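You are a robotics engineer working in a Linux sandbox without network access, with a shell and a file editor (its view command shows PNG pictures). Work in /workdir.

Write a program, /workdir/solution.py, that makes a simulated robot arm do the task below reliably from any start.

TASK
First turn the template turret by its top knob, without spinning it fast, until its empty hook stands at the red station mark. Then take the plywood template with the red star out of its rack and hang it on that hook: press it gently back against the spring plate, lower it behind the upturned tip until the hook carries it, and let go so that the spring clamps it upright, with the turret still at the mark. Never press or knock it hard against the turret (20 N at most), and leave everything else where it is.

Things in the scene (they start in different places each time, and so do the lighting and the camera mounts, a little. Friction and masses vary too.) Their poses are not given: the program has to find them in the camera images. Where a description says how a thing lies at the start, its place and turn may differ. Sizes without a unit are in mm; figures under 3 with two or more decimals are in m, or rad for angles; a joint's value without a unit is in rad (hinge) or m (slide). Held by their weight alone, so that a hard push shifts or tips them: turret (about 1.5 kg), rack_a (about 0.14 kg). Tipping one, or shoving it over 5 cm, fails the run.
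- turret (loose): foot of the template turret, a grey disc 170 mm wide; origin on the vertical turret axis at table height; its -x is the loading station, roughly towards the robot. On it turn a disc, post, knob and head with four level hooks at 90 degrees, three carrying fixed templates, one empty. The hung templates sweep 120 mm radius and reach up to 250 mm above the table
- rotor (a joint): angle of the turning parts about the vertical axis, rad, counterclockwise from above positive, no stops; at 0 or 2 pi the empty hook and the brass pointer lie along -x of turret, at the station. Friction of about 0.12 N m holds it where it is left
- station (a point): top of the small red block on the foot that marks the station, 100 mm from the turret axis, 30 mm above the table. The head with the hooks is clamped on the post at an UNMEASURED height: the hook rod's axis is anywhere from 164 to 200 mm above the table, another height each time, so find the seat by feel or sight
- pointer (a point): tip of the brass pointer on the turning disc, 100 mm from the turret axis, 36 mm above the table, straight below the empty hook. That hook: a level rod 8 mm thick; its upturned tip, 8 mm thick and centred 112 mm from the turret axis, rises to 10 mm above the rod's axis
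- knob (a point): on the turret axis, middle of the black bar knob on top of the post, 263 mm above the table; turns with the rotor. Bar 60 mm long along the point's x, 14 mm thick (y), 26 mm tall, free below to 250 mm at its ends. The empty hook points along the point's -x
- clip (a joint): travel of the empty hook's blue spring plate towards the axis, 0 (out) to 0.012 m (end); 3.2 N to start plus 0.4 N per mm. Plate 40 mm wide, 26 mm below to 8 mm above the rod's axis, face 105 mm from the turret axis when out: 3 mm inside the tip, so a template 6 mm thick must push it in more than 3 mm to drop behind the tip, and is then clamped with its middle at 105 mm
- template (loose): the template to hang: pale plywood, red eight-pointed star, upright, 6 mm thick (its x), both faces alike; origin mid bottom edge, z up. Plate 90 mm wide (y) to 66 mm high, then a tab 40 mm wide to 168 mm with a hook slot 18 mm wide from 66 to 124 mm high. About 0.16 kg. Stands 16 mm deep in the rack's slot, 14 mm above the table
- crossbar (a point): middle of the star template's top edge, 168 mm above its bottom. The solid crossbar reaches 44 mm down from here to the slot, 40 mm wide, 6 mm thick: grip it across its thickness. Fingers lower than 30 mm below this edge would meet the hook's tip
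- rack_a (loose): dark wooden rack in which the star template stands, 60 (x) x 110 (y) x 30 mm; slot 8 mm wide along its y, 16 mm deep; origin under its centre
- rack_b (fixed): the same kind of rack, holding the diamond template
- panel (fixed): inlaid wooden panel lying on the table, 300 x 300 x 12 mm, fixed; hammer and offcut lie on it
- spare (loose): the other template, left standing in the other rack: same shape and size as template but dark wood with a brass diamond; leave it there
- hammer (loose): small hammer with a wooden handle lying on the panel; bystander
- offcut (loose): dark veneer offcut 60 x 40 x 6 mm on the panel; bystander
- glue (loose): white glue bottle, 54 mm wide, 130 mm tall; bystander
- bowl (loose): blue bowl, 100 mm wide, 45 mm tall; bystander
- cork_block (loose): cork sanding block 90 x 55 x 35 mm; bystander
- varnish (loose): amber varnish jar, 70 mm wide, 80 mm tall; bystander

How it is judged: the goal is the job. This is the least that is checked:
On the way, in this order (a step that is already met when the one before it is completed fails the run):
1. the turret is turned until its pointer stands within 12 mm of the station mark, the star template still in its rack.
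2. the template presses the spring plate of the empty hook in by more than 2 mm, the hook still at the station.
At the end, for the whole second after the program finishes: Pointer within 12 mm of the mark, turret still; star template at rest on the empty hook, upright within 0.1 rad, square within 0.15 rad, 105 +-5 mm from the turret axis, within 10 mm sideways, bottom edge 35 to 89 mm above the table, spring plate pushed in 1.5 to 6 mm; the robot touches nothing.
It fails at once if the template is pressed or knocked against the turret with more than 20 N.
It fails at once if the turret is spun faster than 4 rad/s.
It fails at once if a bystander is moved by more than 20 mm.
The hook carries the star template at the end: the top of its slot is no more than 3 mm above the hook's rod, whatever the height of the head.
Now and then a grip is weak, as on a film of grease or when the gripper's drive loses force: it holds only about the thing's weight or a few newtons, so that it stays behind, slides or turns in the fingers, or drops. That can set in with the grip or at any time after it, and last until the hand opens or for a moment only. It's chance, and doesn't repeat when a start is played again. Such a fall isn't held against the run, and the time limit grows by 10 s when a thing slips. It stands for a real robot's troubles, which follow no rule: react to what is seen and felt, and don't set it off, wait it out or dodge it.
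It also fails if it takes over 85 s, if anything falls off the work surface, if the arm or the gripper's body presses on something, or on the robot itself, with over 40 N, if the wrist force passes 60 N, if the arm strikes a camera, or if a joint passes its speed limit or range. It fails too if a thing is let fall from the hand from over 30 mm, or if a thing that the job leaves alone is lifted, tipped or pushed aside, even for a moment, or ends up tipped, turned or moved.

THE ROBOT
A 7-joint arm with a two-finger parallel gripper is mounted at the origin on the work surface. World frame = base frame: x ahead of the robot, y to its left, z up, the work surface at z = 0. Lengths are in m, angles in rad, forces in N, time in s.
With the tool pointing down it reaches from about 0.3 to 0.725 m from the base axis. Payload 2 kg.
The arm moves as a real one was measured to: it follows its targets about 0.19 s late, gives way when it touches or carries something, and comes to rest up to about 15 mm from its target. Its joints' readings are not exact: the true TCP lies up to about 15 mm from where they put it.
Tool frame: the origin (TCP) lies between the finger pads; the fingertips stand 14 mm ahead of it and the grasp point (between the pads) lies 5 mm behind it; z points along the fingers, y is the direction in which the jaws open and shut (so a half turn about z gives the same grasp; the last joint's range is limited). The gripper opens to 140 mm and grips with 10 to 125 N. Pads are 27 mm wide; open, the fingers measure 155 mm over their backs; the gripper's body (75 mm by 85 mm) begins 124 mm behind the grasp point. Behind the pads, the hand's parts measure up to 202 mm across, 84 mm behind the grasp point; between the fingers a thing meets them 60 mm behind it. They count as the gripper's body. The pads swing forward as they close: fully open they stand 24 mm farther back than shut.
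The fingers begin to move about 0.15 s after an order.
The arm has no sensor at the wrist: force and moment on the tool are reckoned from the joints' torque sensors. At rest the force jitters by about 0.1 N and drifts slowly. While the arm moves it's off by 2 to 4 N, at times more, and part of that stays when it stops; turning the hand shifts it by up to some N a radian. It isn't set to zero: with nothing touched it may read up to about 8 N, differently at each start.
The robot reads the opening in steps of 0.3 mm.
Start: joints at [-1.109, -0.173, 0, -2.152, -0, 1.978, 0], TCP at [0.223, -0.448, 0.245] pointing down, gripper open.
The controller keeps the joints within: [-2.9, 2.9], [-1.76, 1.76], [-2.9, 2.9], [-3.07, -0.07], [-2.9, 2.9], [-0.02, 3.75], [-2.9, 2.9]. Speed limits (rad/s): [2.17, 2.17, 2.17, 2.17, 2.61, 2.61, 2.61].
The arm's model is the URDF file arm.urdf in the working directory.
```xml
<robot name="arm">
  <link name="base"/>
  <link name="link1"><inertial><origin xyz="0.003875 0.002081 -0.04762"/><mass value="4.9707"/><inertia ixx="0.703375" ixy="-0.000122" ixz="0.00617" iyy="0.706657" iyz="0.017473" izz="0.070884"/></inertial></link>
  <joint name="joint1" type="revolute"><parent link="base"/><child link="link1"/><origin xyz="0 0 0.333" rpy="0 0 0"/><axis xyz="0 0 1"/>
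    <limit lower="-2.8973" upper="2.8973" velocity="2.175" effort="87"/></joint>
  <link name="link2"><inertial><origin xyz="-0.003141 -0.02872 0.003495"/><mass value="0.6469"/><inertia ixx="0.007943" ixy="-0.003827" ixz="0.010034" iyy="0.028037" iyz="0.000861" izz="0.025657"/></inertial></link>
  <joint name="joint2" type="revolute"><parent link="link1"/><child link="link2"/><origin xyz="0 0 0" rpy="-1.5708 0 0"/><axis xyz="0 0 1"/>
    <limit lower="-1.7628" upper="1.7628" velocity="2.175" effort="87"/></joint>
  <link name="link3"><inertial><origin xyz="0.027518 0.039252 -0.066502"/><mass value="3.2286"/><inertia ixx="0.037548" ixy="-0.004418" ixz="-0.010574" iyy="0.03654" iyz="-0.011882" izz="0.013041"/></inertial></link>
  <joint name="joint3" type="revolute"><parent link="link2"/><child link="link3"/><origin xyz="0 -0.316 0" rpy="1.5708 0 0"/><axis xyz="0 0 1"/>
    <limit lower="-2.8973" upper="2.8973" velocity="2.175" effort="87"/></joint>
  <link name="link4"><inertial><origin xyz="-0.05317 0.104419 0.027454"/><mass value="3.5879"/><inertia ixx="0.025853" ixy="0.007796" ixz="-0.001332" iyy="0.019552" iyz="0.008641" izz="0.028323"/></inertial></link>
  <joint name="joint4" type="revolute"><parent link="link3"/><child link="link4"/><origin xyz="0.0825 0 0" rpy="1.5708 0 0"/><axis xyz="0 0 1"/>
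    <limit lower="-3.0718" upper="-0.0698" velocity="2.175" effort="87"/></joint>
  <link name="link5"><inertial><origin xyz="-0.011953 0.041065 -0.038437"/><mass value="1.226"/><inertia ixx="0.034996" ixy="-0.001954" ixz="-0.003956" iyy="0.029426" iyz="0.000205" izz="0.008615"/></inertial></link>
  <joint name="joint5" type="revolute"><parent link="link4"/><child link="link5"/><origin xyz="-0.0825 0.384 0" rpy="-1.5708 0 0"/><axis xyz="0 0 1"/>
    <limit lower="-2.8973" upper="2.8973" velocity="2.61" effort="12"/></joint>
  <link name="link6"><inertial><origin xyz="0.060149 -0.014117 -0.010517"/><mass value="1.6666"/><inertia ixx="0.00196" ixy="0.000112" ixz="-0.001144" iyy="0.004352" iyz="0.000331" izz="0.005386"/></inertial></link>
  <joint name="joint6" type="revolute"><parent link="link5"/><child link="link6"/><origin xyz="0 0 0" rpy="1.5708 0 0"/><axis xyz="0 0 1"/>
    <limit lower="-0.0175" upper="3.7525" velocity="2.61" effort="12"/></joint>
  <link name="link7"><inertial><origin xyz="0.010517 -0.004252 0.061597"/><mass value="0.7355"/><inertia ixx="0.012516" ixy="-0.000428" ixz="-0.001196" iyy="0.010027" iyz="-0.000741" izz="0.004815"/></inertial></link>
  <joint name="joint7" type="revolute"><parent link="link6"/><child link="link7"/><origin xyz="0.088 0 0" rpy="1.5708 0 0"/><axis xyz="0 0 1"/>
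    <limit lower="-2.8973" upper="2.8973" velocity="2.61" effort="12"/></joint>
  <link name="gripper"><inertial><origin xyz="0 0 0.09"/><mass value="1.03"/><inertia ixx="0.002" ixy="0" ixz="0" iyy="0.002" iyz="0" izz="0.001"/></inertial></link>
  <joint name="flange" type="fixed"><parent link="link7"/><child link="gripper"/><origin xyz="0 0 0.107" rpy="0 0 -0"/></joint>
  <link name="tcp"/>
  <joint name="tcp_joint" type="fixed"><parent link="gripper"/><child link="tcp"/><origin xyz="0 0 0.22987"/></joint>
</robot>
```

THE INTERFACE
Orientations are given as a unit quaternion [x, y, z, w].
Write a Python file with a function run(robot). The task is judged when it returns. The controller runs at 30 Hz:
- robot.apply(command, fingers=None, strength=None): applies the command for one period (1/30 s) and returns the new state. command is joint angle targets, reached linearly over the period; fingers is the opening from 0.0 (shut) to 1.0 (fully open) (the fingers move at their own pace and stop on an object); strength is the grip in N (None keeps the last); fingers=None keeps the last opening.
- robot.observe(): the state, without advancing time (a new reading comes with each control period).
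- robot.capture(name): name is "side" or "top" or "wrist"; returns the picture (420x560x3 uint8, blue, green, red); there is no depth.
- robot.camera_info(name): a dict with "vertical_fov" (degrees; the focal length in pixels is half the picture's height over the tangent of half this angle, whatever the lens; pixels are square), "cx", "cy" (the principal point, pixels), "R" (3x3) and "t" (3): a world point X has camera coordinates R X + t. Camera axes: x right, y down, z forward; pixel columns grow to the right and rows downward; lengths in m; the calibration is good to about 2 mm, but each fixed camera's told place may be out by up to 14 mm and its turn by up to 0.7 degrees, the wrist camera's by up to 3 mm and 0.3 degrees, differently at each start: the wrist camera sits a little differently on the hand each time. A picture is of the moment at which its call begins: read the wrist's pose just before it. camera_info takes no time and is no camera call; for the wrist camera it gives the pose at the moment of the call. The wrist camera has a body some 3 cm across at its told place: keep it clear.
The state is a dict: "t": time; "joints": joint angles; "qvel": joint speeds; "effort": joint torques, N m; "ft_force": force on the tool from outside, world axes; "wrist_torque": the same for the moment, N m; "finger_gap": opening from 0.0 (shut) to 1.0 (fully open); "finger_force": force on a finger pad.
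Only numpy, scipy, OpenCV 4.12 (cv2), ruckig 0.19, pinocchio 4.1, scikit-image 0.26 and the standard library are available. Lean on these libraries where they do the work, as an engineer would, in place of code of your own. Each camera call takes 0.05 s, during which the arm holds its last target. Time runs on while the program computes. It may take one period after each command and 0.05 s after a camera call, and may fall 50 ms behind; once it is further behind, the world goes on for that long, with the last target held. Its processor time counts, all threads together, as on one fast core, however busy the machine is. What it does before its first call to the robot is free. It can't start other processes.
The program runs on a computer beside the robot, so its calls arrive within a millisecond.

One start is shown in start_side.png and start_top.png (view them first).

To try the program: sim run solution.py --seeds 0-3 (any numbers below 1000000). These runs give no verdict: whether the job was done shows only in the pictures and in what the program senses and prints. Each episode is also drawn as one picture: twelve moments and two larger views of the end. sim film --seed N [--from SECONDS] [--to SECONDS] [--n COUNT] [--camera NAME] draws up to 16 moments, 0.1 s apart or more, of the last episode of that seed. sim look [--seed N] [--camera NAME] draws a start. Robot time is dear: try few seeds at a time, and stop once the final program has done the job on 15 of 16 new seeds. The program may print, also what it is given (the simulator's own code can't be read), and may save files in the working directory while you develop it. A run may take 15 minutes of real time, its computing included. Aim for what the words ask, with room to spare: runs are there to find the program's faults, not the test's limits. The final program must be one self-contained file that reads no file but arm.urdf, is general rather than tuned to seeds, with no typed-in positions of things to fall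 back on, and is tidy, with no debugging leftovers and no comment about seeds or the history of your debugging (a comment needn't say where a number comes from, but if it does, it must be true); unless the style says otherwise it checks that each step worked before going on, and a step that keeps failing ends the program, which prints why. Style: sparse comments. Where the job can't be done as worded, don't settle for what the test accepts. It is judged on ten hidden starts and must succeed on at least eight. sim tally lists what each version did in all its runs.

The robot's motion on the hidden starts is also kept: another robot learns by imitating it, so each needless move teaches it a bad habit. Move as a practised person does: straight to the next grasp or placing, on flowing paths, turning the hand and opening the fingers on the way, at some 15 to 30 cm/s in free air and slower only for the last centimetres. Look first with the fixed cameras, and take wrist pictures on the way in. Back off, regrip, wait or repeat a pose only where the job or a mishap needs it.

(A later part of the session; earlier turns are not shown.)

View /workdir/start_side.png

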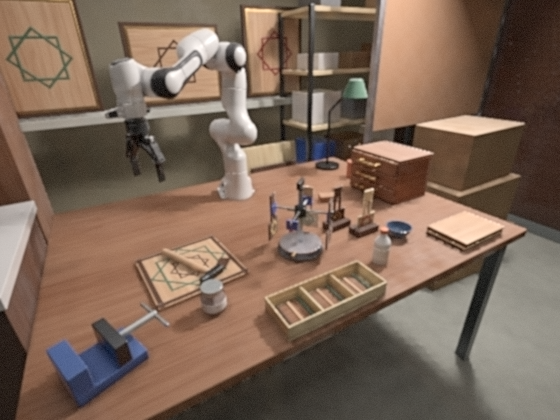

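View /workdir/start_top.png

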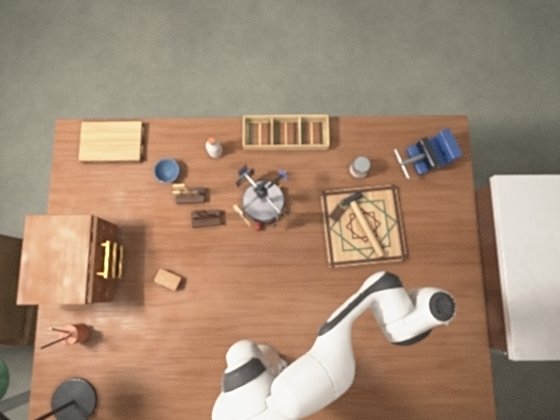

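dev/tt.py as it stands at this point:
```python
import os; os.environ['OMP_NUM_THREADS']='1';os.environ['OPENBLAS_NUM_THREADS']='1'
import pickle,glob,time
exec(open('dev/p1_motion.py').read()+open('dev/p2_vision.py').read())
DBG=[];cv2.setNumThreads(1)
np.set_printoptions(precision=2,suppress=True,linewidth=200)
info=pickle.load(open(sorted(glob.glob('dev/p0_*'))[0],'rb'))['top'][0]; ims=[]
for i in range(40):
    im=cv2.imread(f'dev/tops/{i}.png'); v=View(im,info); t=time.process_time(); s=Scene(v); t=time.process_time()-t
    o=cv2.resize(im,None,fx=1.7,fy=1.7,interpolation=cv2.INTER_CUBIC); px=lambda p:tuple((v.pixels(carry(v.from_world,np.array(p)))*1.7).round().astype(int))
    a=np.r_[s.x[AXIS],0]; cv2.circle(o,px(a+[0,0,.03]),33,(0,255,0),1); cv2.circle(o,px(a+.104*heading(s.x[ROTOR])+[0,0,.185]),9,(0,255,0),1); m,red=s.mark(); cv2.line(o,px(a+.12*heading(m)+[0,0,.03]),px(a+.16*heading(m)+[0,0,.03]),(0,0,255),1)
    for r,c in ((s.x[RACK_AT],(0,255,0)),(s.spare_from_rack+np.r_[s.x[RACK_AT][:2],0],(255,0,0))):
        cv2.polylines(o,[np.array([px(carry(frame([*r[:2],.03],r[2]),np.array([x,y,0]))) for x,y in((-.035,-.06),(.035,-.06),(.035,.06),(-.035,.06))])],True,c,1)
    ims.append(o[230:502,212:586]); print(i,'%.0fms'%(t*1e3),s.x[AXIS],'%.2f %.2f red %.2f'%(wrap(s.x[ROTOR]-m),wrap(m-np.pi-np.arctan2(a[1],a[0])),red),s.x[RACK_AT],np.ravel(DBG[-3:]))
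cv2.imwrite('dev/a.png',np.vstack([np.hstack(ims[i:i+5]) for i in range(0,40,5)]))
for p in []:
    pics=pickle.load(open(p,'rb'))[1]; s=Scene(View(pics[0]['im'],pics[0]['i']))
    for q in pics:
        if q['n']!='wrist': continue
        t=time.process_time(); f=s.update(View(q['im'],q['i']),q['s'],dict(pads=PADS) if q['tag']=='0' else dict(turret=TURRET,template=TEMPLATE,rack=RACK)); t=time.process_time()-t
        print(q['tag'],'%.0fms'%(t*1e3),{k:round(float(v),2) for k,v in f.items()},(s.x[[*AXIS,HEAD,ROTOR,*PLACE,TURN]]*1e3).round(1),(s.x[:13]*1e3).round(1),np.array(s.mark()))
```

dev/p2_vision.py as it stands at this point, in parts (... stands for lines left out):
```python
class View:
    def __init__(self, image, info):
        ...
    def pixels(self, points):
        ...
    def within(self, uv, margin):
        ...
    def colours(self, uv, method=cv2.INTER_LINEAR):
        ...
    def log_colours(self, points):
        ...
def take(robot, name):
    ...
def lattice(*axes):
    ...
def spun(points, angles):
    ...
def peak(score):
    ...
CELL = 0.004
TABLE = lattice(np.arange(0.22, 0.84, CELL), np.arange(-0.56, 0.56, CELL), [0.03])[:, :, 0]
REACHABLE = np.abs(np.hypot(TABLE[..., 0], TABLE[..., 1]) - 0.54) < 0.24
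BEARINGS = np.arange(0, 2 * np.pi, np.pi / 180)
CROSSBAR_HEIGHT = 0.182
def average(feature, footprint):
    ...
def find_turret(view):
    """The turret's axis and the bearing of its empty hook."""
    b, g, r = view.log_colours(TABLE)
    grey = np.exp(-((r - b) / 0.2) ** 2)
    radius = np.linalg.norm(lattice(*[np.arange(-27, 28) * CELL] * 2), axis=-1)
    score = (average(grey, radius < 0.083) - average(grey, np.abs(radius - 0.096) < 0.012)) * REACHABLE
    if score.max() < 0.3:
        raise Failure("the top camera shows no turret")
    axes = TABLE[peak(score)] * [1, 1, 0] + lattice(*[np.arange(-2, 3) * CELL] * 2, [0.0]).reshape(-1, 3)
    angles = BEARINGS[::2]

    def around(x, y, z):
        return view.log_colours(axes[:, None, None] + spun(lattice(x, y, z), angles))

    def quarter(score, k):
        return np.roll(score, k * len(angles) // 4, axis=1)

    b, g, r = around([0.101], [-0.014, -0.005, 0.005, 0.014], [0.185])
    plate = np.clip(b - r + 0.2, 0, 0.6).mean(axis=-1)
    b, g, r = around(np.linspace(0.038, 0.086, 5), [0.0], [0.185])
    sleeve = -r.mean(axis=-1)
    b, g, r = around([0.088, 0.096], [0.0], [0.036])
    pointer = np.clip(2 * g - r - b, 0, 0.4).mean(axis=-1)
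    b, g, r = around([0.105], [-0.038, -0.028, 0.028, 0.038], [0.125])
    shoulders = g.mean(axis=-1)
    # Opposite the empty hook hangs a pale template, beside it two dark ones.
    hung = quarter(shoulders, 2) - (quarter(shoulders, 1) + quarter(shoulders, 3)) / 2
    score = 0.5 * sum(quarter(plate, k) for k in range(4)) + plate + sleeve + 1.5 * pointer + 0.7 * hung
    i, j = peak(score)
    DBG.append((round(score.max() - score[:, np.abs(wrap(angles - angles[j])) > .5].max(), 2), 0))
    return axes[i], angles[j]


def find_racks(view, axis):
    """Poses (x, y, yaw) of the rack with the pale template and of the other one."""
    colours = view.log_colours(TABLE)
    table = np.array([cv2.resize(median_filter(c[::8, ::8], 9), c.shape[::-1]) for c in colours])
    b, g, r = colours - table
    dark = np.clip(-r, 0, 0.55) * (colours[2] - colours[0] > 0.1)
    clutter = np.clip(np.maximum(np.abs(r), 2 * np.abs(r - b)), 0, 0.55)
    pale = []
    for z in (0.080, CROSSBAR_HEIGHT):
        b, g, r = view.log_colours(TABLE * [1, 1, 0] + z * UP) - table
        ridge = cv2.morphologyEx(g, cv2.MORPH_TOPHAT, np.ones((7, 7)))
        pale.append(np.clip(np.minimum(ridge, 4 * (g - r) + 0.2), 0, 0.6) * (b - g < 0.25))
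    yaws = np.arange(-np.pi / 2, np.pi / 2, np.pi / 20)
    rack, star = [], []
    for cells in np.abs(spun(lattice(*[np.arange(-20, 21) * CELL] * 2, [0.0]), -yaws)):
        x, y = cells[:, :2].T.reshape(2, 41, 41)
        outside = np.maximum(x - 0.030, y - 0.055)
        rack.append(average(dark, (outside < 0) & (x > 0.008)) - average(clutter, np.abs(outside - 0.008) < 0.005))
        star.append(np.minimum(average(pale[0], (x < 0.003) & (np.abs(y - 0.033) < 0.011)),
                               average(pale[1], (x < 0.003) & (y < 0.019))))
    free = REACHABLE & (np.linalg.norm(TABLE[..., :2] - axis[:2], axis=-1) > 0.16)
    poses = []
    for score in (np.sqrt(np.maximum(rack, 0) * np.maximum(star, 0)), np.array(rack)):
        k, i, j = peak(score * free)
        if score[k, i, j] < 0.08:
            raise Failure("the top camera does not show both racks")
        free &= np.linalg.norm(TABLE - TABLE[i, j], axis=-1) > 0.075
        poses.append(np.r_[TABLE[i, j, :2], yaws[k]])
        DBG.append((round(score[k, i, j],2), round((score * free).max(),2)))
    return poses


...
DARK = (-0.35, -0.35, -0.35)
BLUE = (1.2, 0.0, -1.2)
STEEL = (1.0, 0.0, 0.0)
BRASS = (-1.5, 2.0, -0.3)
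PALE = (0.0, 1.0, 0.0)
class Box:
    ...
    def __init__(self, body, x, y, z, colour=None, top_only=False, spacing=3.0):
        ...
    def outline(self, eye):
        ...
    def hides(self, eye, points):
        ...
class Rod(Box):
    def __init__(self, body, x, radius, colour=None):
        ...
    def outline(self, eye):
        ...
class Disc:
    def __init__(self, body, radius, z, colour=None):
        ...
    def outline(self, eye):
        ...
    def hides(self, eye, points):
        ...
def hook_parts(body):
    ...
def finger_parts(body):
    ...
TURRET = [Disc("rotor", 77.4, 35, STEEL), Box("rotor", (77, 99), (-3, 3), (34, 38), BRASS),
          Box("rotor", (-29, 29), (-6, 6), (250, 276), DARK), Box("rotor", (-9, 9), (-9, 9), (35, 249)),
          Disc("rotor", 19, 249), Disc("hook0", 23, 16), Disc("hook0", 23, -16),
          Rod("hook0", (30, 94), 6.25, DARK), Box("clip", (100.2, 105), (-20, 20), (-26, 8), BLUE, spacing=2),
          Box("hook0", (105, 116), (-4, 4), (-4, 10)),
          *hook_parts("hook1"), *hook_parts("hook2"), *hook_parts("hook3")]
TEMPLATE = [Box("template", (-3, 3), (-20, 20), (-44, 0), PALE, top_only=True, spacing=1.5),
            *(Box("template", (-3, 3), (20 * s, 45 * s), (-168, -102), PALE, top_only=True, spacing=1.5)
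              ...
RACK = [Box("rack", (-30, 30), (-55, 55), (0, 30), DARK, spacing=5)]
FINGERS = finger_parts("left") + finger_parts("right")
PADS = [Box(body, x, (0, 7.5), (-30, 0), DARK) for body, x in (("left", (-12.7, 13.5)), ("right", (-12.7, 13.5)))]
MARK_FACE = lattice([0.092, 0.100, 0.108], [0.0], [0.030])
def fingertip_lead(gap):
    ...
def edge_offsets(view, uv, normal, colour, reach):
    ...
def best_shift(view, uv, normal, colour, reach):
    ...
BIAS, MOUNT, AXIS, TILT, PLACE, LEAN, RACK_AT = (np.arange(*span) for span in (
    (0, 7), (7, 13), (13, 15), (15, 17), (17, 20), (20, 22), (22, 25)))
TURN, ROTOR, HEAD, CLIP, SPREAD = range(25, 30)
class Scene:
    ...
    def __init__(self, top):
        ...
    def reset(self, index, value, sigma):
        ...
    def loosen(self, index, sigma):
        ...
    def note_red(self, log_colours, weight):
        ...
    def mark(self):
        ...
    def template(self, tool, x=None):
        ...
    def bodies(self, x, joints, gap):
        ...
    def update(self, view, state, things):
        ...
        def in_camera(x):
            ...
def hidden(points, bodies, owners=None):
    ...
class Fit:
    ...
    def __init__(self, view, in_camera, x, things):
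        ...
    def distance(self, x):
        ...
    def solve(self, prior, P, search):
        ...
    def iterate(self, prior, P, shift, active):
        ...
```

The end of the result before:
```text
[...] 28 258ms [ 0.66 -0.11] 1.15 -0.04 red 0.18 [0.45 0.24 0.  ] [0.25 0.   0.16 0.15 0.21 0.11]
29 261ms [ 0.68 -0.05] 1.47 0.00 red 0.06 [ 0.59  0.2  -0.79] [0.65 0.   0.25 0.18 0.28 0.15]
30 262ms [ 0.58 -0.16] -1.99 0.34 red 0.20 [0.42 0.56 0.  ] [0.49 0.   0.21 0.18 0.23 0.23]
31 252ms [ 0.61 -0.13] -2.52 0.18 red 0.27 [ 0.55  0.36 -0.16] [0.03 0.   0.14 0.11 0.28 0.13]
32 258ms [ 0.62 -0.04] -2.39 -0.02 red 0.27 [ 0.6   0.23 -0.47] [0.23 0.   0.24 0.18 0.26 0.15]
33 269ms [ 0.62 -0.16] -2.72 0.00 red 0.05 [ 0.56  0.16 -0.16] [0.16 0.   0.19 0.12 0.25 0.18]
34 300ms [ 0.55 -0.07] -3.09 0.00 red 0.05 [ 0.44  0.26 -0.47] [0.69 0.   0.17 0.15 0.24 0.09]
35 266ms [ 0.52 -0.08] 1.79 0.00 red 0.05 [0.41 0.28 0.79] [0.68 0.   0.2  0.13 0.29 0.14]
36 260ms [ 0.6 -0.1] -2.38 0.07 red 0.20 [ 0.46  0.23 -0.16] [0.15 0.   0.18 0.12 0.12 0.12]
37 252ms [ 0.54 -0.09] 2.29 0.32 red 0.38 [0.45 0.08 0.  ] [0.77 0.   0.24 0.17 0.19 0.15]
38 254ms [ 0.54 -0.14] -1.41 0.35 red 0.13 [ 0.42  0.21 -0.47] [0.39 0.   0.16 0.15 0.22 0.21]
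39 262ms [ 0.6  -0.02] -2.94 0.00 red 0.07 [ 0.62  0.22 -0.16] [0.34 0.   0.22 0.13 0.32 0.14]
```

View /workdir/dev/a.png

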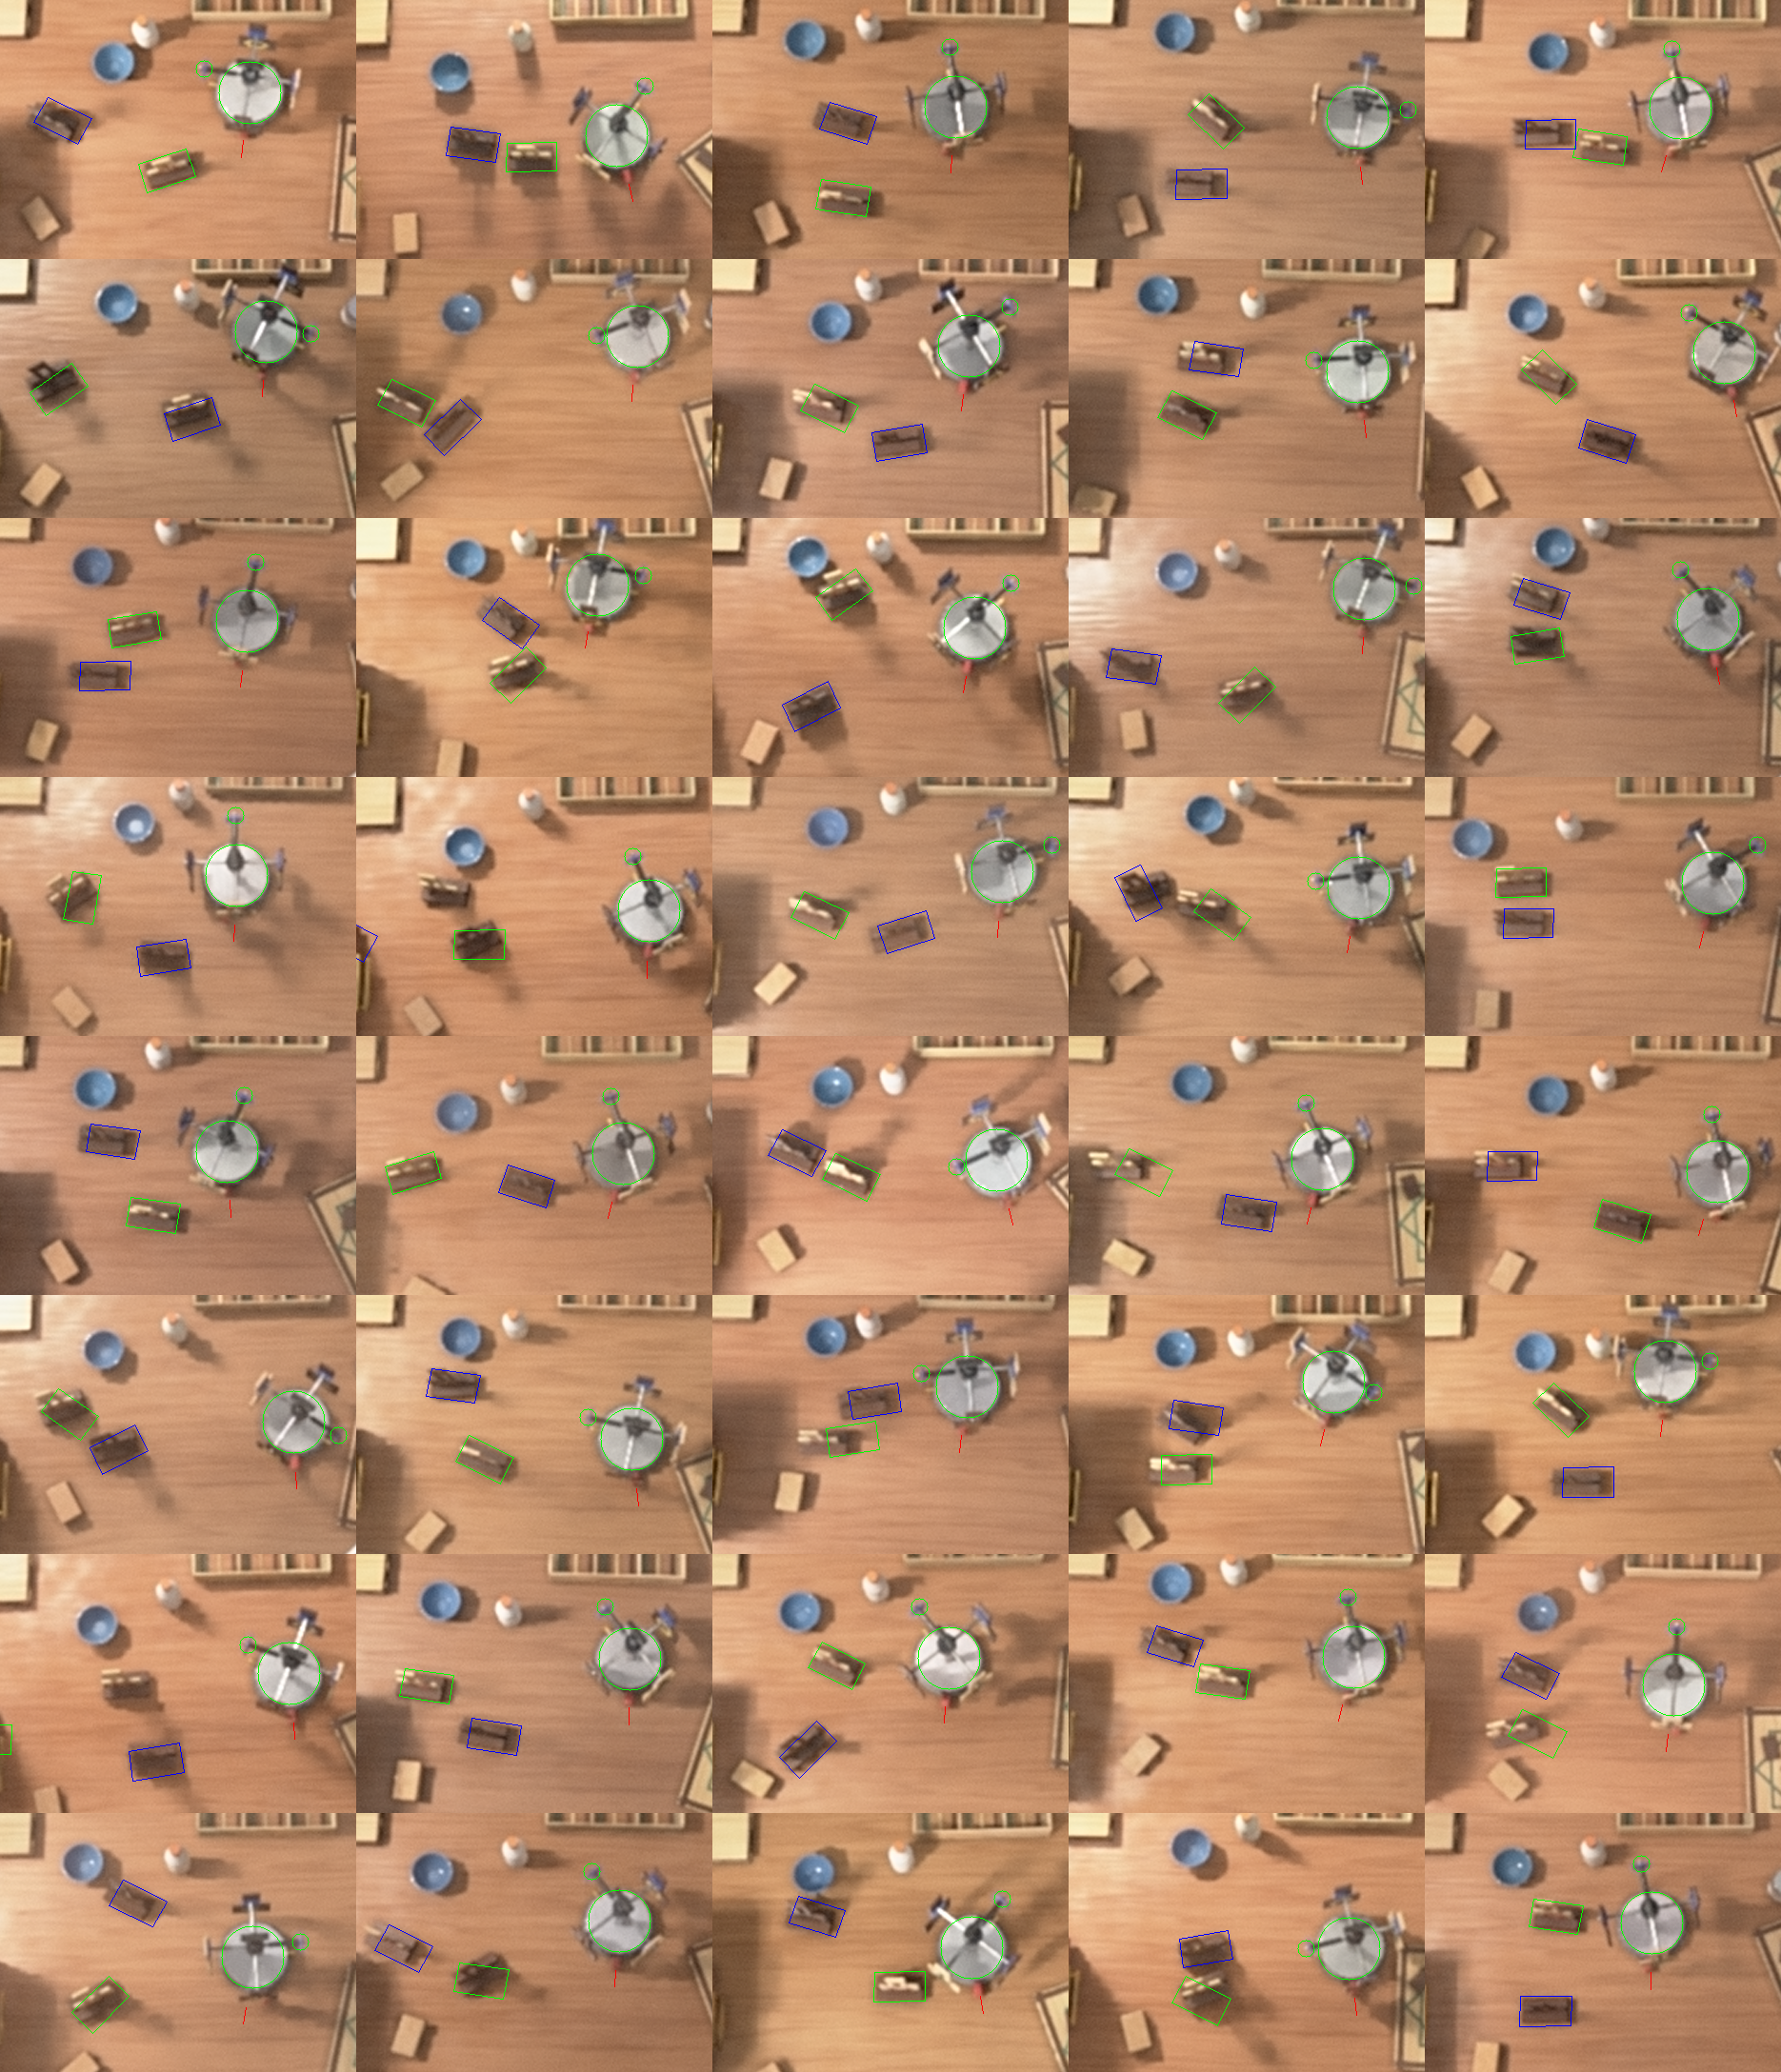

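```bash
cd /workdir; python - <<'E'
s=open('dev/p2_vision.py').read()
s=s.replace('''        ridge = cv2.morphologyEx(g, cv2.MORPH_TOPHAT, np.ones((7, 7)))
        pale.append(np.clip(np.minimum(ridge, 4 * (g - r) + 0.2), 0, 0.6) * (b - g < 0.25))
''','''        pale.append(np.clip(np.minimum(g + 0.25, 4 * (g - r) + 0.15), 0, 0.6) * (b - g < 0.25))
''')
a=s.index("        rack.append("); b=s.index("        k, i, j = peak(score * free)")
s=s[:a]+'''        wood = average(dark, (outside < 0) & (x > 0.008))
        rack.append(wood - average(clutter, np.abs(outside - 0.008) < 0.005))
        edges = np.minimum(average(pale[0], (x < 0.003) & (np.abs(y - 0.033) < 0.011)),
                           average(pale[1], (x < 0.003) & (y < 0.019)))
        star.append(np.minimum(edges, 1.5 * wood) + np.minimum(rack[-1], edges))
    free = REACHABLE & (np.linalg.norm(TABLE[..., :2] - axis[:2], axis=-1) > 0.16)
    poses = []
    for score in np.array([star, rack]):
'''+s[b:]
a=s.index("    b, g, r = around([0.088"); b=s.index("    score = 0.5 * sum(")
s=s[:a]+'''    b, g, r = around([0.088, 0.096], [-0.004, 0.0, 0.004], [0.036])
    pointer = np.clip(2 * g - r - b, 0, 0.4).max(axis=-1)
    # Opposite the empty hook hangs a pale template, beside it two dark ones.
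    g = around([0.099, 0.105, 0.111], [-0.036, -0.026, 0.026, 0.036], [0.125])[1].reshape(*plate.shape, 3, 4)
    pale, dark = g.max(axis=2).mean(axis=-1), g.min(axis=2).mean(axis=-1)
    hung = quarter(pale, 2) + dark - quarter(dark, 1) - quarter(dark, 3)
    DBG2[:] = plate, sleeve, pointer, quarter(pale, 2), dark, - quarter(dark, 1) - quarter(dark, 3)
'''+s[b:]
s=s.replace("    return axes[i], angles[j]","    DBG3.append([[f[i, (j + 45 * k) % 180] for f in DBG2] for k in range(4)])\n    return axes[i], angles[j]")
open('dev/p2_vision.py','w').write(s)
s=open('dev/tt.py').read()
s=s.replace("DBG=[];","DBG=[];DBG2=[];DBG3=[];")+"\nD=np.array(DBG3); D=D[:,:1]-D[:,1:]; print(D.min(0),D.mean(0),D.std(0),sep='\\n')\n"
open('dev/tt.py','w').write(s)
E
python dev/tt.py
```

View /workdir/dev/a.png

```text
0 332ms [ 0.64 -0.07] -1.60 -0.03 red 0.14 [0.46 0.12 0.31] [0.71 0.   0.52 0.32 0.2  0.14]
1 261ms [ 0.54 -0.1 ] 2.32 0.40 red 0.32 [0.49 0.11 0.  ] [0.57 0.   0.62 0.41 0.29 0.18]
2 270ms [ 0.6  -0.06] -2.69 -0.21 red 0.08 [ 0.39  0.22 -0.16] [0.31 0.   0.58 0.37 0.28 0.17]
3 267ms [ 0.58 -0.17] 1.39 0.29 red 0.10 [ 0.58  0.18 -0.63] [0.84 0.   0.55 0.3  0.23 0.15]
4 261ms [ 0.6  -0.08] -2.71 -0.15 red 0.10 [ 0.51  0.11 -0.16] [0.39 0.   0.52 0.42 0.26 0.12]
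5 266ms [ 0.69 -0.11] 1.23 0.08 red 0.16 [0.51 0.08 0.16] [1.03 0.   0.51 0.43 0.24 0.2 ]
6 276ms [ 0.68 -0.14] -1.16 0.14 red 0.21 [ 0.52  0.41 -0.47] [0.64 0.   0.43 0.39 0.25 0.14]
7 274ms [ 0.66 -0.09] 2.21 0.02 red 0.36 [ 0.52  0.27 -0.31] [0.94 0.   0.52 0.44 0.25 0.14]
8 279ms [ 0.59 -0.16] -1.65 0.39 red 0.19 [ 0.63  0.21 -0.16] [0.8  0.   0.58 0.31 0.27 0.18]
9 264ms [ 0.64 -0.19] -2.32 0.45 red 0.25 [ 0.59  0.25 -0.31] [0.83 0.   0.4  0.37 0.3  0.19]
10 272ms [ 0.61 -0.06] 3.04 0.00 red 0.06 [0.6  0.21 0.16] [0.71 0.   0.46 0.4  0.25 0.12]
11 296ms [ 0.71 -0.05] 1.57 -0.10 red 0.11 [0.5  0.16 0.31] [0.91 0.   0.52 0.44 0.25 0.13]
12 271ms [ 0.6 -0.1] 2.37 0.03 red 0.30 [0.7  0.21 0.31] [0.67 0.   0.5  0.35 0.24 0.16]
13 325ms [ 0.7  -0.19] 1.31 0.18 red 0.11 [0.45 0.11 0.16] [0.76 0.   0.5  0.4  0.23 0.15]
14 252ms [ 0.62 -0.15] -2.60 0.40 red 0.34 [ 0.69  0.27 -0.31] [0.79 0.   0.49 0.41 0.29 0.22]
15 255ms [ 0.62 -0.04] -3.12 0.00 red 0.06 [0.59 0.36 0.63] [0.4  0.   0.53 0.32 0.27 0.22]
16 255ms [ 0.54 -0.17] -2.67 0.26 red 0.25 [ 0.6   0.33 -0.16] [0.63 0.   0.48 0.32 0.27 0.26]
17 252ms [ 0.64 -0.17] 1.91 0.16 red 0.15 [ 0.54  0.28 -0.47] [0.8  0.   0.53 0.33 0.23 0.17]
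18 258ms [ 0.6  -0.16] -1.27 0.11 red 0.16 [ 0.56  0.22 -0.16] [0.5  0.   0.51 0.39 0.24 0.16]
19 257ms [ 0.61 -0.16] 2.32 0.04 red 0.26 [0.62 0.3  0.  ] [0.96 0.   0.42 0.38 0.23 0.17]
20 259ms [ 0.59 -0.02] 2.68 0.07 red 0.13 [ 0.44  0.16 -0.16] [0.95 0.   0.63 0.44 0.31 0.15]
21 248ms [ 0.58 -0.11] -2.63 -0.04 red 0.21 [ 0.54 -0.5   0.31] [0.42 0.   0.45 0.42 0.27 0.23]
22 255ms [ 0.56 -0.15] -1.38 0.49 red 0.14 [ 0.53  0.2  -0.47] [0.6  0.   0.67 0.45 0.2  0.15]
23 260ms [ 0.57 -0.08] -2.55 -0.10 red 0.31 [0.56 0.4  0.  ] [0.37 0.   0.42 0.36 0.26 0.16]
24 262ms [ 0.54 -0.17] -2.69 0.00 red 0.04 [0.56 0.34 0.  ] [0.57 0.   0.43 0.43 0.3  0.14]
25 298ms [ 0.56 -0.18] 0.93 0.32 red 0.27 [0.6  0.38 0.31] [0.68 0.   0.49 0.33 0.24 0.22]
26 317ms [ 0.52 -0.13] -1.89 0.32 red 0.13 [ 0.48  0.22 -0.47] [0.47 0.   0.49 0.39 0.29 0.16]
27 311ms [ 0.64 -0.08] -1.37 -0.00 red 0.14 [0.52 0.26 0.  ] [0.68 0.   0.37 0.36 0.23 0.14]
28 318ms [ 0.66 -0.11] 1.15 -0.04 red 0.18 [ 0.31  0.33 -0.94] [0.21 0.   0.43 0.43 0.21 0.19]
29 290ms [ 0.68 -0.05] 1.54 0.00 red 0.08 [ 0.6   0.21 -0.63] [0.57 0.   0.64 0.48 0.28 0.15]
30 248ms [ 0.58 -0.16] -1.99 0.34 red 0.20 [0.56 0.23 0.  ] [0.68 0.   0.53 0.38 0.23 0.21]
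31 249ms [ 0.61 -0.13] -2.48 0.18 red 0.27 [ 0.55  0.37 -0.16] [0.28 0.   0.47 0.34 0.28 0.13]
32 258ms [ 0.62 -0.04] -2.47 0.01 red 0.27 [ 0.6   0.24 -0.47] [0.39 0.   0.54 0.29 0.26 0.15]
33 260ms [ 0.62 -0.15] -2.76 0.00 red 0.06 [ 0.56  0.16 -0.16] [0.46 0.   0.53 0.37 0.25 0.18]
34 256ms [ 0.55 -0.07] -3.05 0.00 red 0.05 [0.44 0.31 0.16] [0.69 0.   0.45 0.36 0.24 0.13]
35 246ms [ 0.52 -0.08] 1.79 0.00 red 0.05 [0.42 0.3  0.47] [0.6  0.   0.49 0.38 0.29 0.14]
36 248ms [ 0.6 -0.1] -2.49 0.11 red 0.20 [0.32 0.38 1.26] [0.36 0.   0.38 0.36 0.26 0.12]
37 248ms [ 0.54 -0.09] 2.32 0.32 red 0.38 [0.44 0.08 0.  ] [0.59 0.   0.55 0.38 0.19 0.15]
38 290ms [ 0.54 -0.15] -1.33 0.31 red 0.14 [0.44 0.2  0.31] [0.51 0.   0.49 0.4  0.22 0.21]
39 243ms [ 0.6  -0.02] -2.89 -0.08 red 0.10 [ 0.62  0.22 -0.16] [0.55 0.   0.5  0.39 0.32 0.14]
[[-0.23  0.11  0.   -0.01  0.01  0.03]
 [-0.14  0.22 -0.05 -0.22 -0.34  0.  ]
 [-0.27 -0.01 -0.05 -0.16 -0.31  0.03]]
[[0.04 0.57 0.05 0.33 0.37 0.63]
 [0.1  0.52 0.03 0.18 0.08 0.  ]
 [0.01 0.54 0.04 0.31 0.34 0.63]]
[[0.11 0.28 0.03 0.19 0.19 0.36]
 [0.08 0.14 0.04 0.19 0.23 0.  ]
 [0.14 0.31 0.03 0.21 0.17 0.36]]
```

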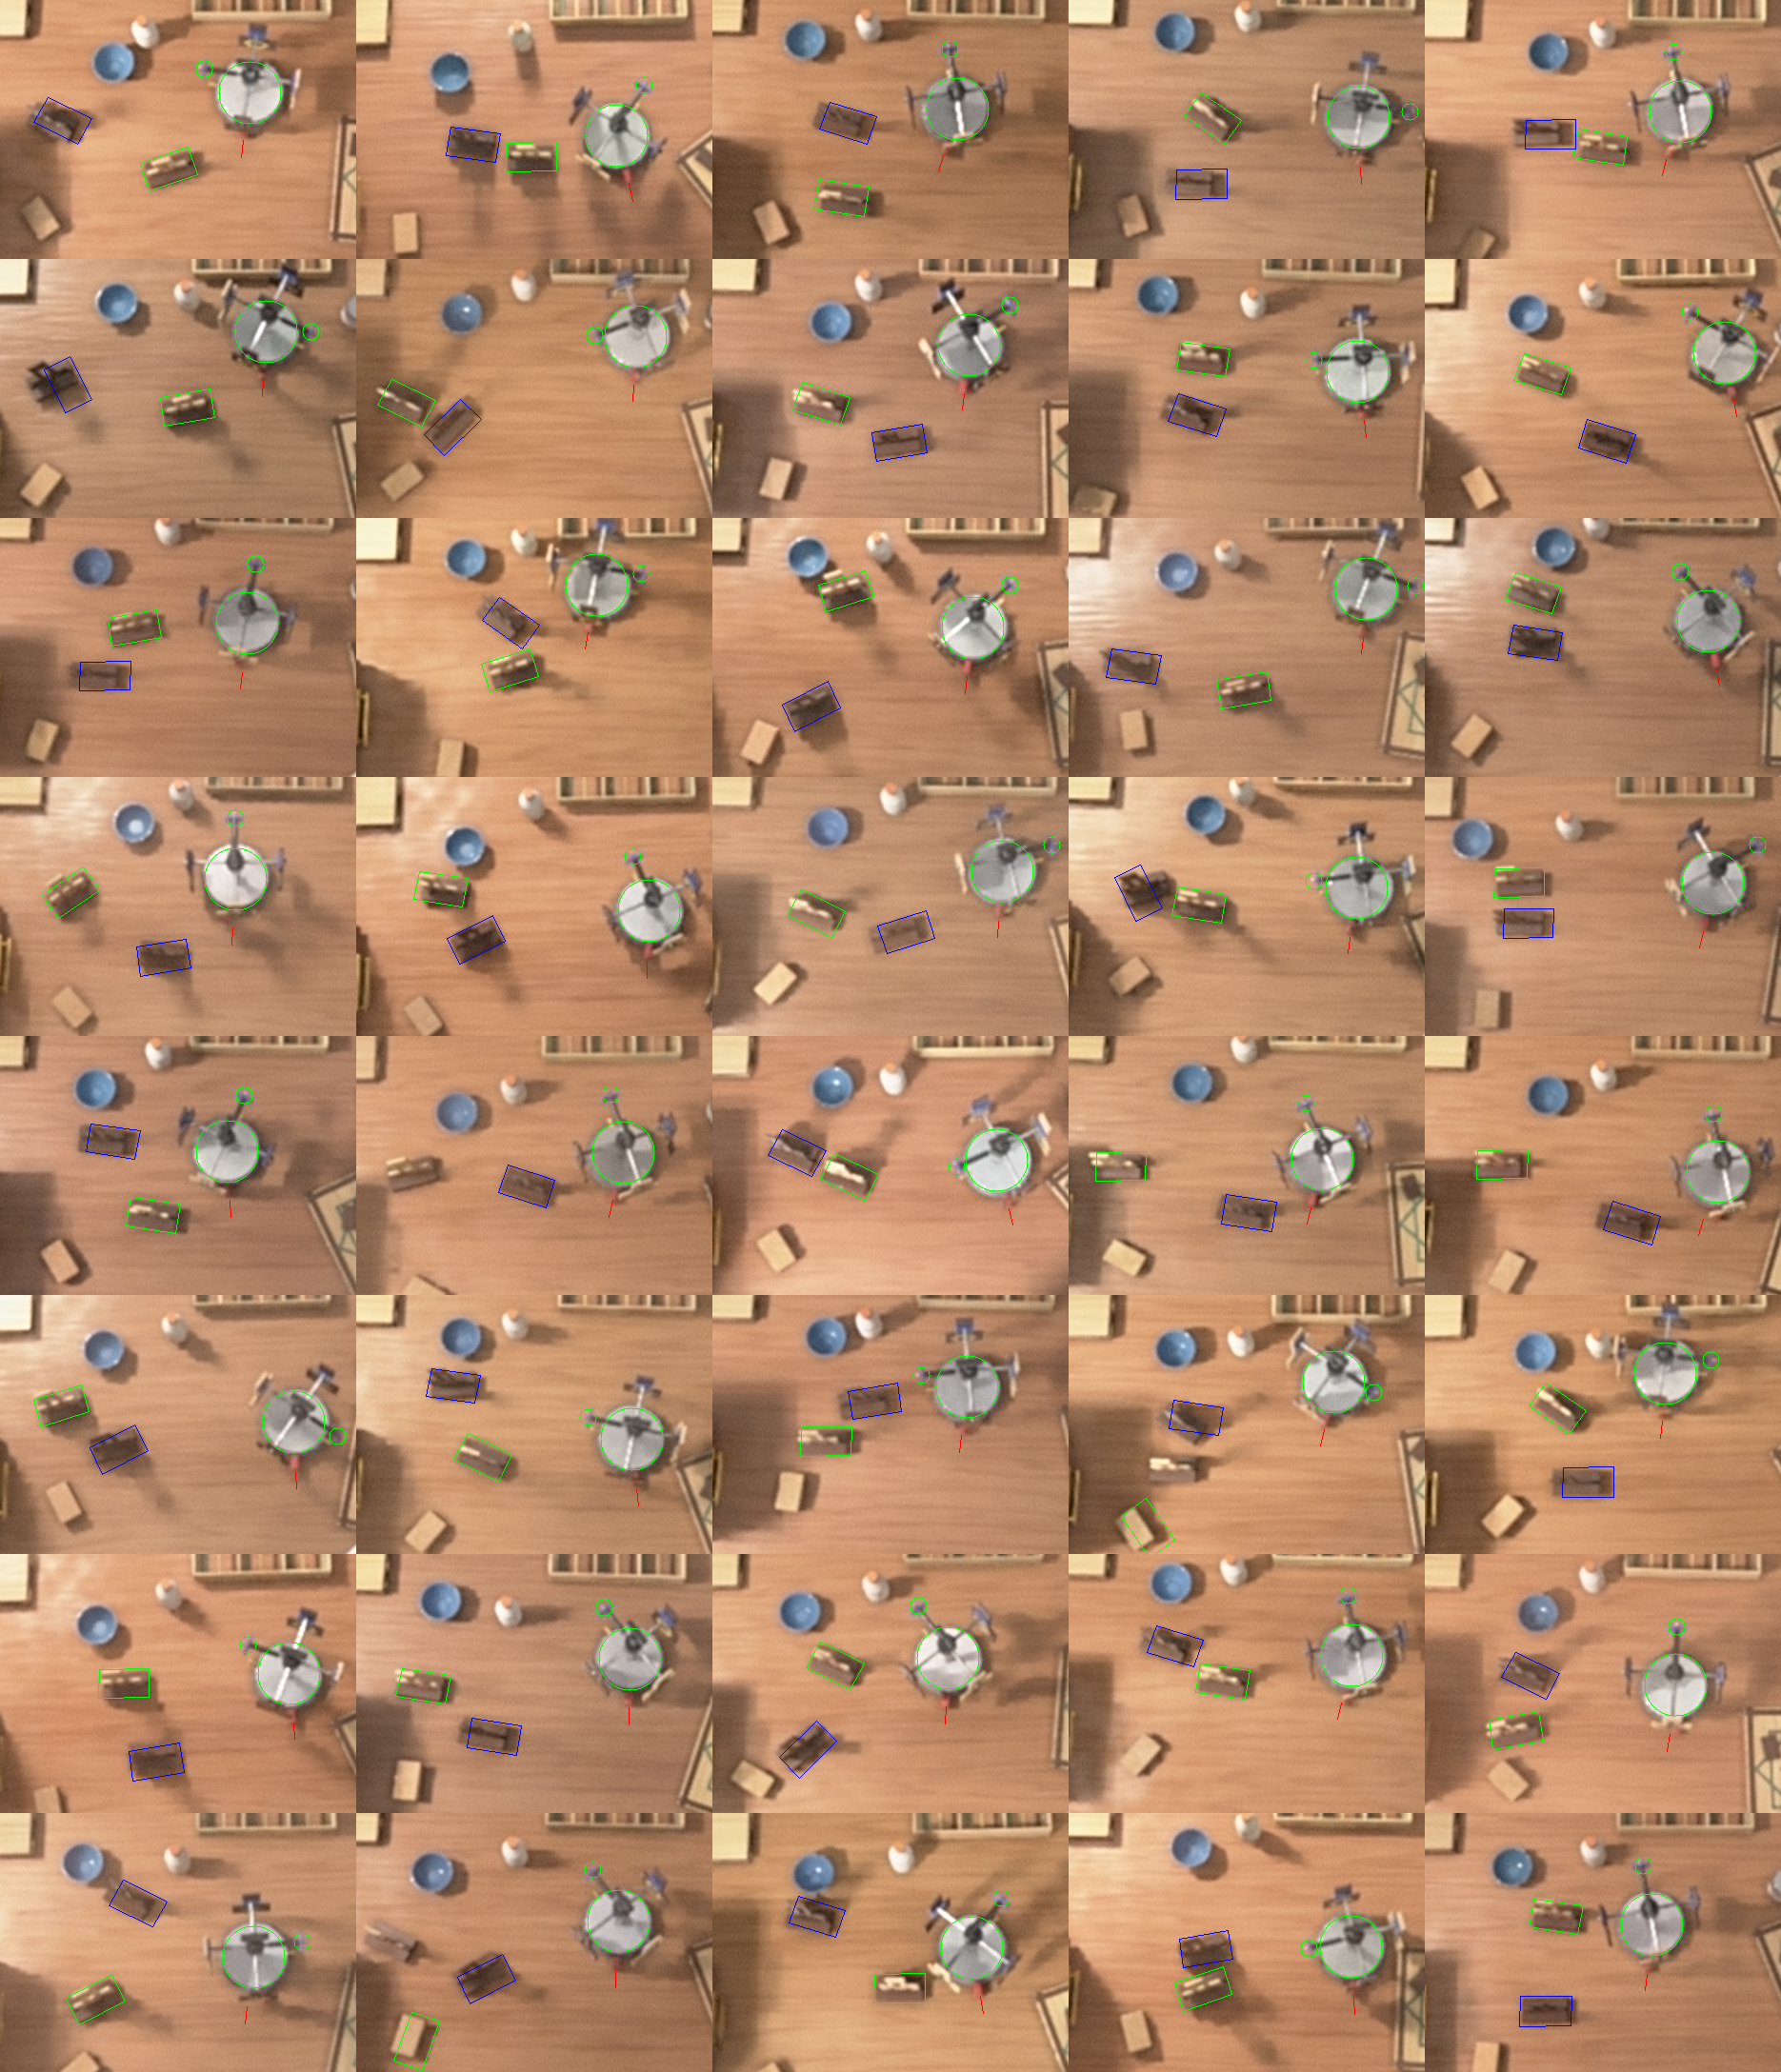

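```bash
cd /workdir; python - <<'E'
import re
s=open('dev/p2_vision.py').read()
a=s.index("        wood = average("); b=s.index("    free = REACHABLE")
s=s[:a]+'''        wood = (outside < 0) & (x > 0.008)
        rack.append(average(dark, wood) - average(clutter, np.abs(outside - 0.008) < 0.005))
        edges = np.minimum(average(pale[0], (x < 0.003) & (np.abs(y - 0.033) < 0.011)),
                           average(pale[1], (x < 0.003) & (y < 0.019)))
        star.append(edges + np.minimum(rack[-1], edges) - average(pale[0], (outside < 0) & (x > 0.012)))
'''+s[b:]
open('dev/p2_vision.py','w').write(s)
E
python dev/tt.py | cut -c1-150
```

```text
0 418ms [ 0.64 -0.07] -1.60 -0.03 red 0.14 [0.46 0.12 0.31] [0.71 0.   0.4  0.21 0.2  0.14]
1 402ms [ 0.54 -0.1 ] 2.32 0.40 red 0.32 [0.49 0.11 0.  ] [0.57 0.   0.5  0.33 0.29 0.18]
2 400ms [ 0.6  -0.06] -2.69 -0.21 red 0.08 [ 0.39  0.22 -0.16] [0.31 0.   0.52 0.26 0.28 0.17]
3 398ms [ 0.58 -0.17] 1.39 0.29 red 0.10 [ 0.58  0.18 -0.63] [0.84 0.   0.52 0.29 0.23 0.15]
4 400ms [ 0.6  -0.08] -2.71 -0.15 red 0.10 [ 0.51  0.11 -0.16] [0.39 0.   0.41 0.36 0.26 0.12]
5 401ms [ 0.69 -0.11] 1.23 0.08 red 0.16 [0.51 0.08 0.16] [1.03 0.   0.39 0.27 0.24 0.2 ]
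6 387ms [ 0.68 -0.14] -1.16 0.14 red 0.21 [ 0.52  0.41 -0.47] [0.64 0.   0.56 0.24 0.25 0.14]
7 393ms [ 0.66 -0.09] 2.21 0.02 red 0.36 [ 0.52  0.28 -0.31] [0.94 0.   0.54 0.32 0.25 0.15]
8 397ms [ 0.59 -0.16] -1.65 0.39 red 0.19 [ 0.63  0.21 -0.16] [0.8  0.   0.5  0.25 0.27 0.18]
9 391ms [ 0.64 -0.19] -2.32 0.45 red 0.25 [ 0.59  0.24 -0.63] [0.83 0.   0.32 0.25 0.3  0.19]
10 386ms [ 0.61 -0.06] 3.04 0.00 red 0.06 [0.6  0.21 0.16] [0.71 0.   0.35 0.3  0.25 0.12]
11 383ms [ 0.71 -0.05] 1.57 -0.10 red 0.11 [0.5  0.16 0.31] [0.91 0.   0.36 0.28 0.25 0.13]
12 393ms [ 0.6 -0.1] 2.37 0.03 red 0.30 [0.7  0.22 0.31] [0.67 0.   0.53 0.32 0.24 0.16]
13 393ms [ 0.7  -0.19] 1.31 0.18 red 0.11 [0.45 0.11 0.16] [0.76 0.   0.43 0.25 0.23 0.15]
14 386ms [ 0.62 -0.15] -2.60 0.40 red 0.34 [ 0.69  0.27 -0.31] [0.79 0.   0.36 0.28 0.29 0.22]
15 388ms [ 0.62 -0.04] -3.12 0.00 red 0.06 [0.59 0.36 0.63] [0.4  0.   0.46 0.31 0.27 0.22]
16 387ms [ 0.54 -0.17] -2.67 0.26 red 0.25 [ 0.6   0.32 -0.16] [0.63 0.   0.35 0.24 0.27 0.26]
17 383ms [ 0.64 -0.17] 1.91 0.16 red 0.15 [ 0.54  0.28 -0.47] [0.8  0.   0.48 0.28 0.23 0.17]
18 382ms [ 0.6  -0.16] -1.27 0.11 red 0.16 [ 0.56  0.22 -0.16] [0.5  0.   0.4  0.22 0.24 0.16]
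19 392ms [ 0.61 -0.16] 2.32 0.04 red 0.26 [0.62 0.3  0.  ] [0.96 0.   0.3  0.19 0.23 0.17]
20 368ms [ 0.59 -0.02] 2.68 0.07 red 0.13 [ 0.44  0.16 -0.16] [0.95 0.   0.61 0.33 0.31 0.16]
21 366ms [ 0.58 -0.11] -2.63 -0.04 red 0.21 [ 0.54 -0.48  0.31] [0.42 0.   0.36 0.31 0.27 0.23]
22 379ms [ 0.56 -0.15] -1.38 0.49 red 0.14 [ 0.53  0.2  -0.47] [0.6  0.   0.65 0.33 0.2  0.15]
23 386ms [ 0.57 -0.08] -2.55 -0.10 red 0.31 [ 0.56  0.41 -0.16] [0.37 0.   0.31 0.31 0.26 0.16]
24 377ms [ 0.54 -0.17] -2.69 0.00 red 0.04 [0.56 0.34 0.  ] [0.57 0.   0.3  0.29 0.3  0.14]
25 372ms [ 0.56 -0.18] 0.93 0.32 red 0.27 [0.6  0.38 0.31] [0.68 0.   0.4  0.26 0.24 0.22]
26 399ms [ 0.52 -0.13] -1.89 0.32 red 0.13 [ 0.47  0.22 -0.47] [0.47 0.   0.47 0.28 0.29 0.14]
27 384ms [ 0.64 -0.08] -1.37 -0.00 red 0.14 [ 0.52  0.26 -0.16] [0.68 0.   0.36 0.32 0.23 0.16]
28 386ms [ 0.66 -0.11] 1.15 -0.04 red 0.18 [ 0.45  0.27 -0.16] [0.21 0.   0.38 0.29 0.21 0.15]
29 384ms [ 0.68 -0.05] 1.54 0.00 red 0.08 [ 0.6   0.21 -0.63] [0.57 0.   0.62 0.32 0.28 0.15]
30 390ms [ 0.58 -0.16] -1.99 0.34 red 0.20 [0.56 0.23 0.  ] [0.68 0.   0.37 0.32 0.23 0.21]
31 389ms [ 0.61 -0.13] -2.48 0.18 red 0.27 [ 0.55  0.37 -0.16] [0.28 0.   0.32 0.2  0.28 0.13]
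32 392ms [ 0.62 -0.04] -2.47 0.01 red 0.27 [ 0.6   0.24 -0.47] [0.39 0.   0.5  0.26 0.26 0.15]
33 378ms [ 0.62 -0.15] -2.76 0.00 red 0.06 [ 0.56  0.16 -0.16] [0.46 0.   0.43 0.21 0.25 0.18]
34 370ms [ 0.55 -0.07] -3.05 0.00 red 0.05 [0.44 0.32 0.16] [0.69 0.   0.43 0.27 0.24 0.15]
35 365ms [ 0.52 -0.08] 1.79 0.00 red 0.05 [0.42 0.3  0.47] [0.6  0.   0.4  0.19 0.29 0.14]
36 378ms [ 0.6 -0.1] -2.49 0.11 red 0.20 [0.33 0.37 1.41] [0.36 0.   0.31 0.26 0.26 0.12]
37 378ms [ 0.54 -0.09] 2.32 0.32 red 0.38 [0.44 0.08 0.  ] [0.59 0.   0.5  0.25 0.19 0.15]
38 378ms [ 0.54 -0.15] -1.33 0.31 red 0.14 [0.44 0.2  0.31] [0.51 0.   0.4  0.24 0.22 0.21]
39 381ms [ 0.6  -0.02] -2.89 -0.08 red 0.10 [ 0.62  0.22 -0.16] [0.55 0.   0.39 0.31 0.32 0.14]
[[-0.23  0.11  0.   -0.01  0.01  0.03]
 [-0.14  0.22 -0.05 -0.22 -0.34  0.  ]
 [-0.27 -0.01 -0.05 -0.16 -0.31  0.03]]
[[0.04 0.57 0.05 0.33 0.37 0.63]
 [0.1  0.52 0.03 0.18 0.08 0.  ]
 [0.01 0.54 0.04 0.31 0.34 0.63]]
[[0.11 0.28 0.03 0.19 0.19 0.36]
 [0.08 0.14 0.04 0.19 0.23 0.  ]
 [0.14 0.31 0.03 0.21 0.17 0.36]]
```

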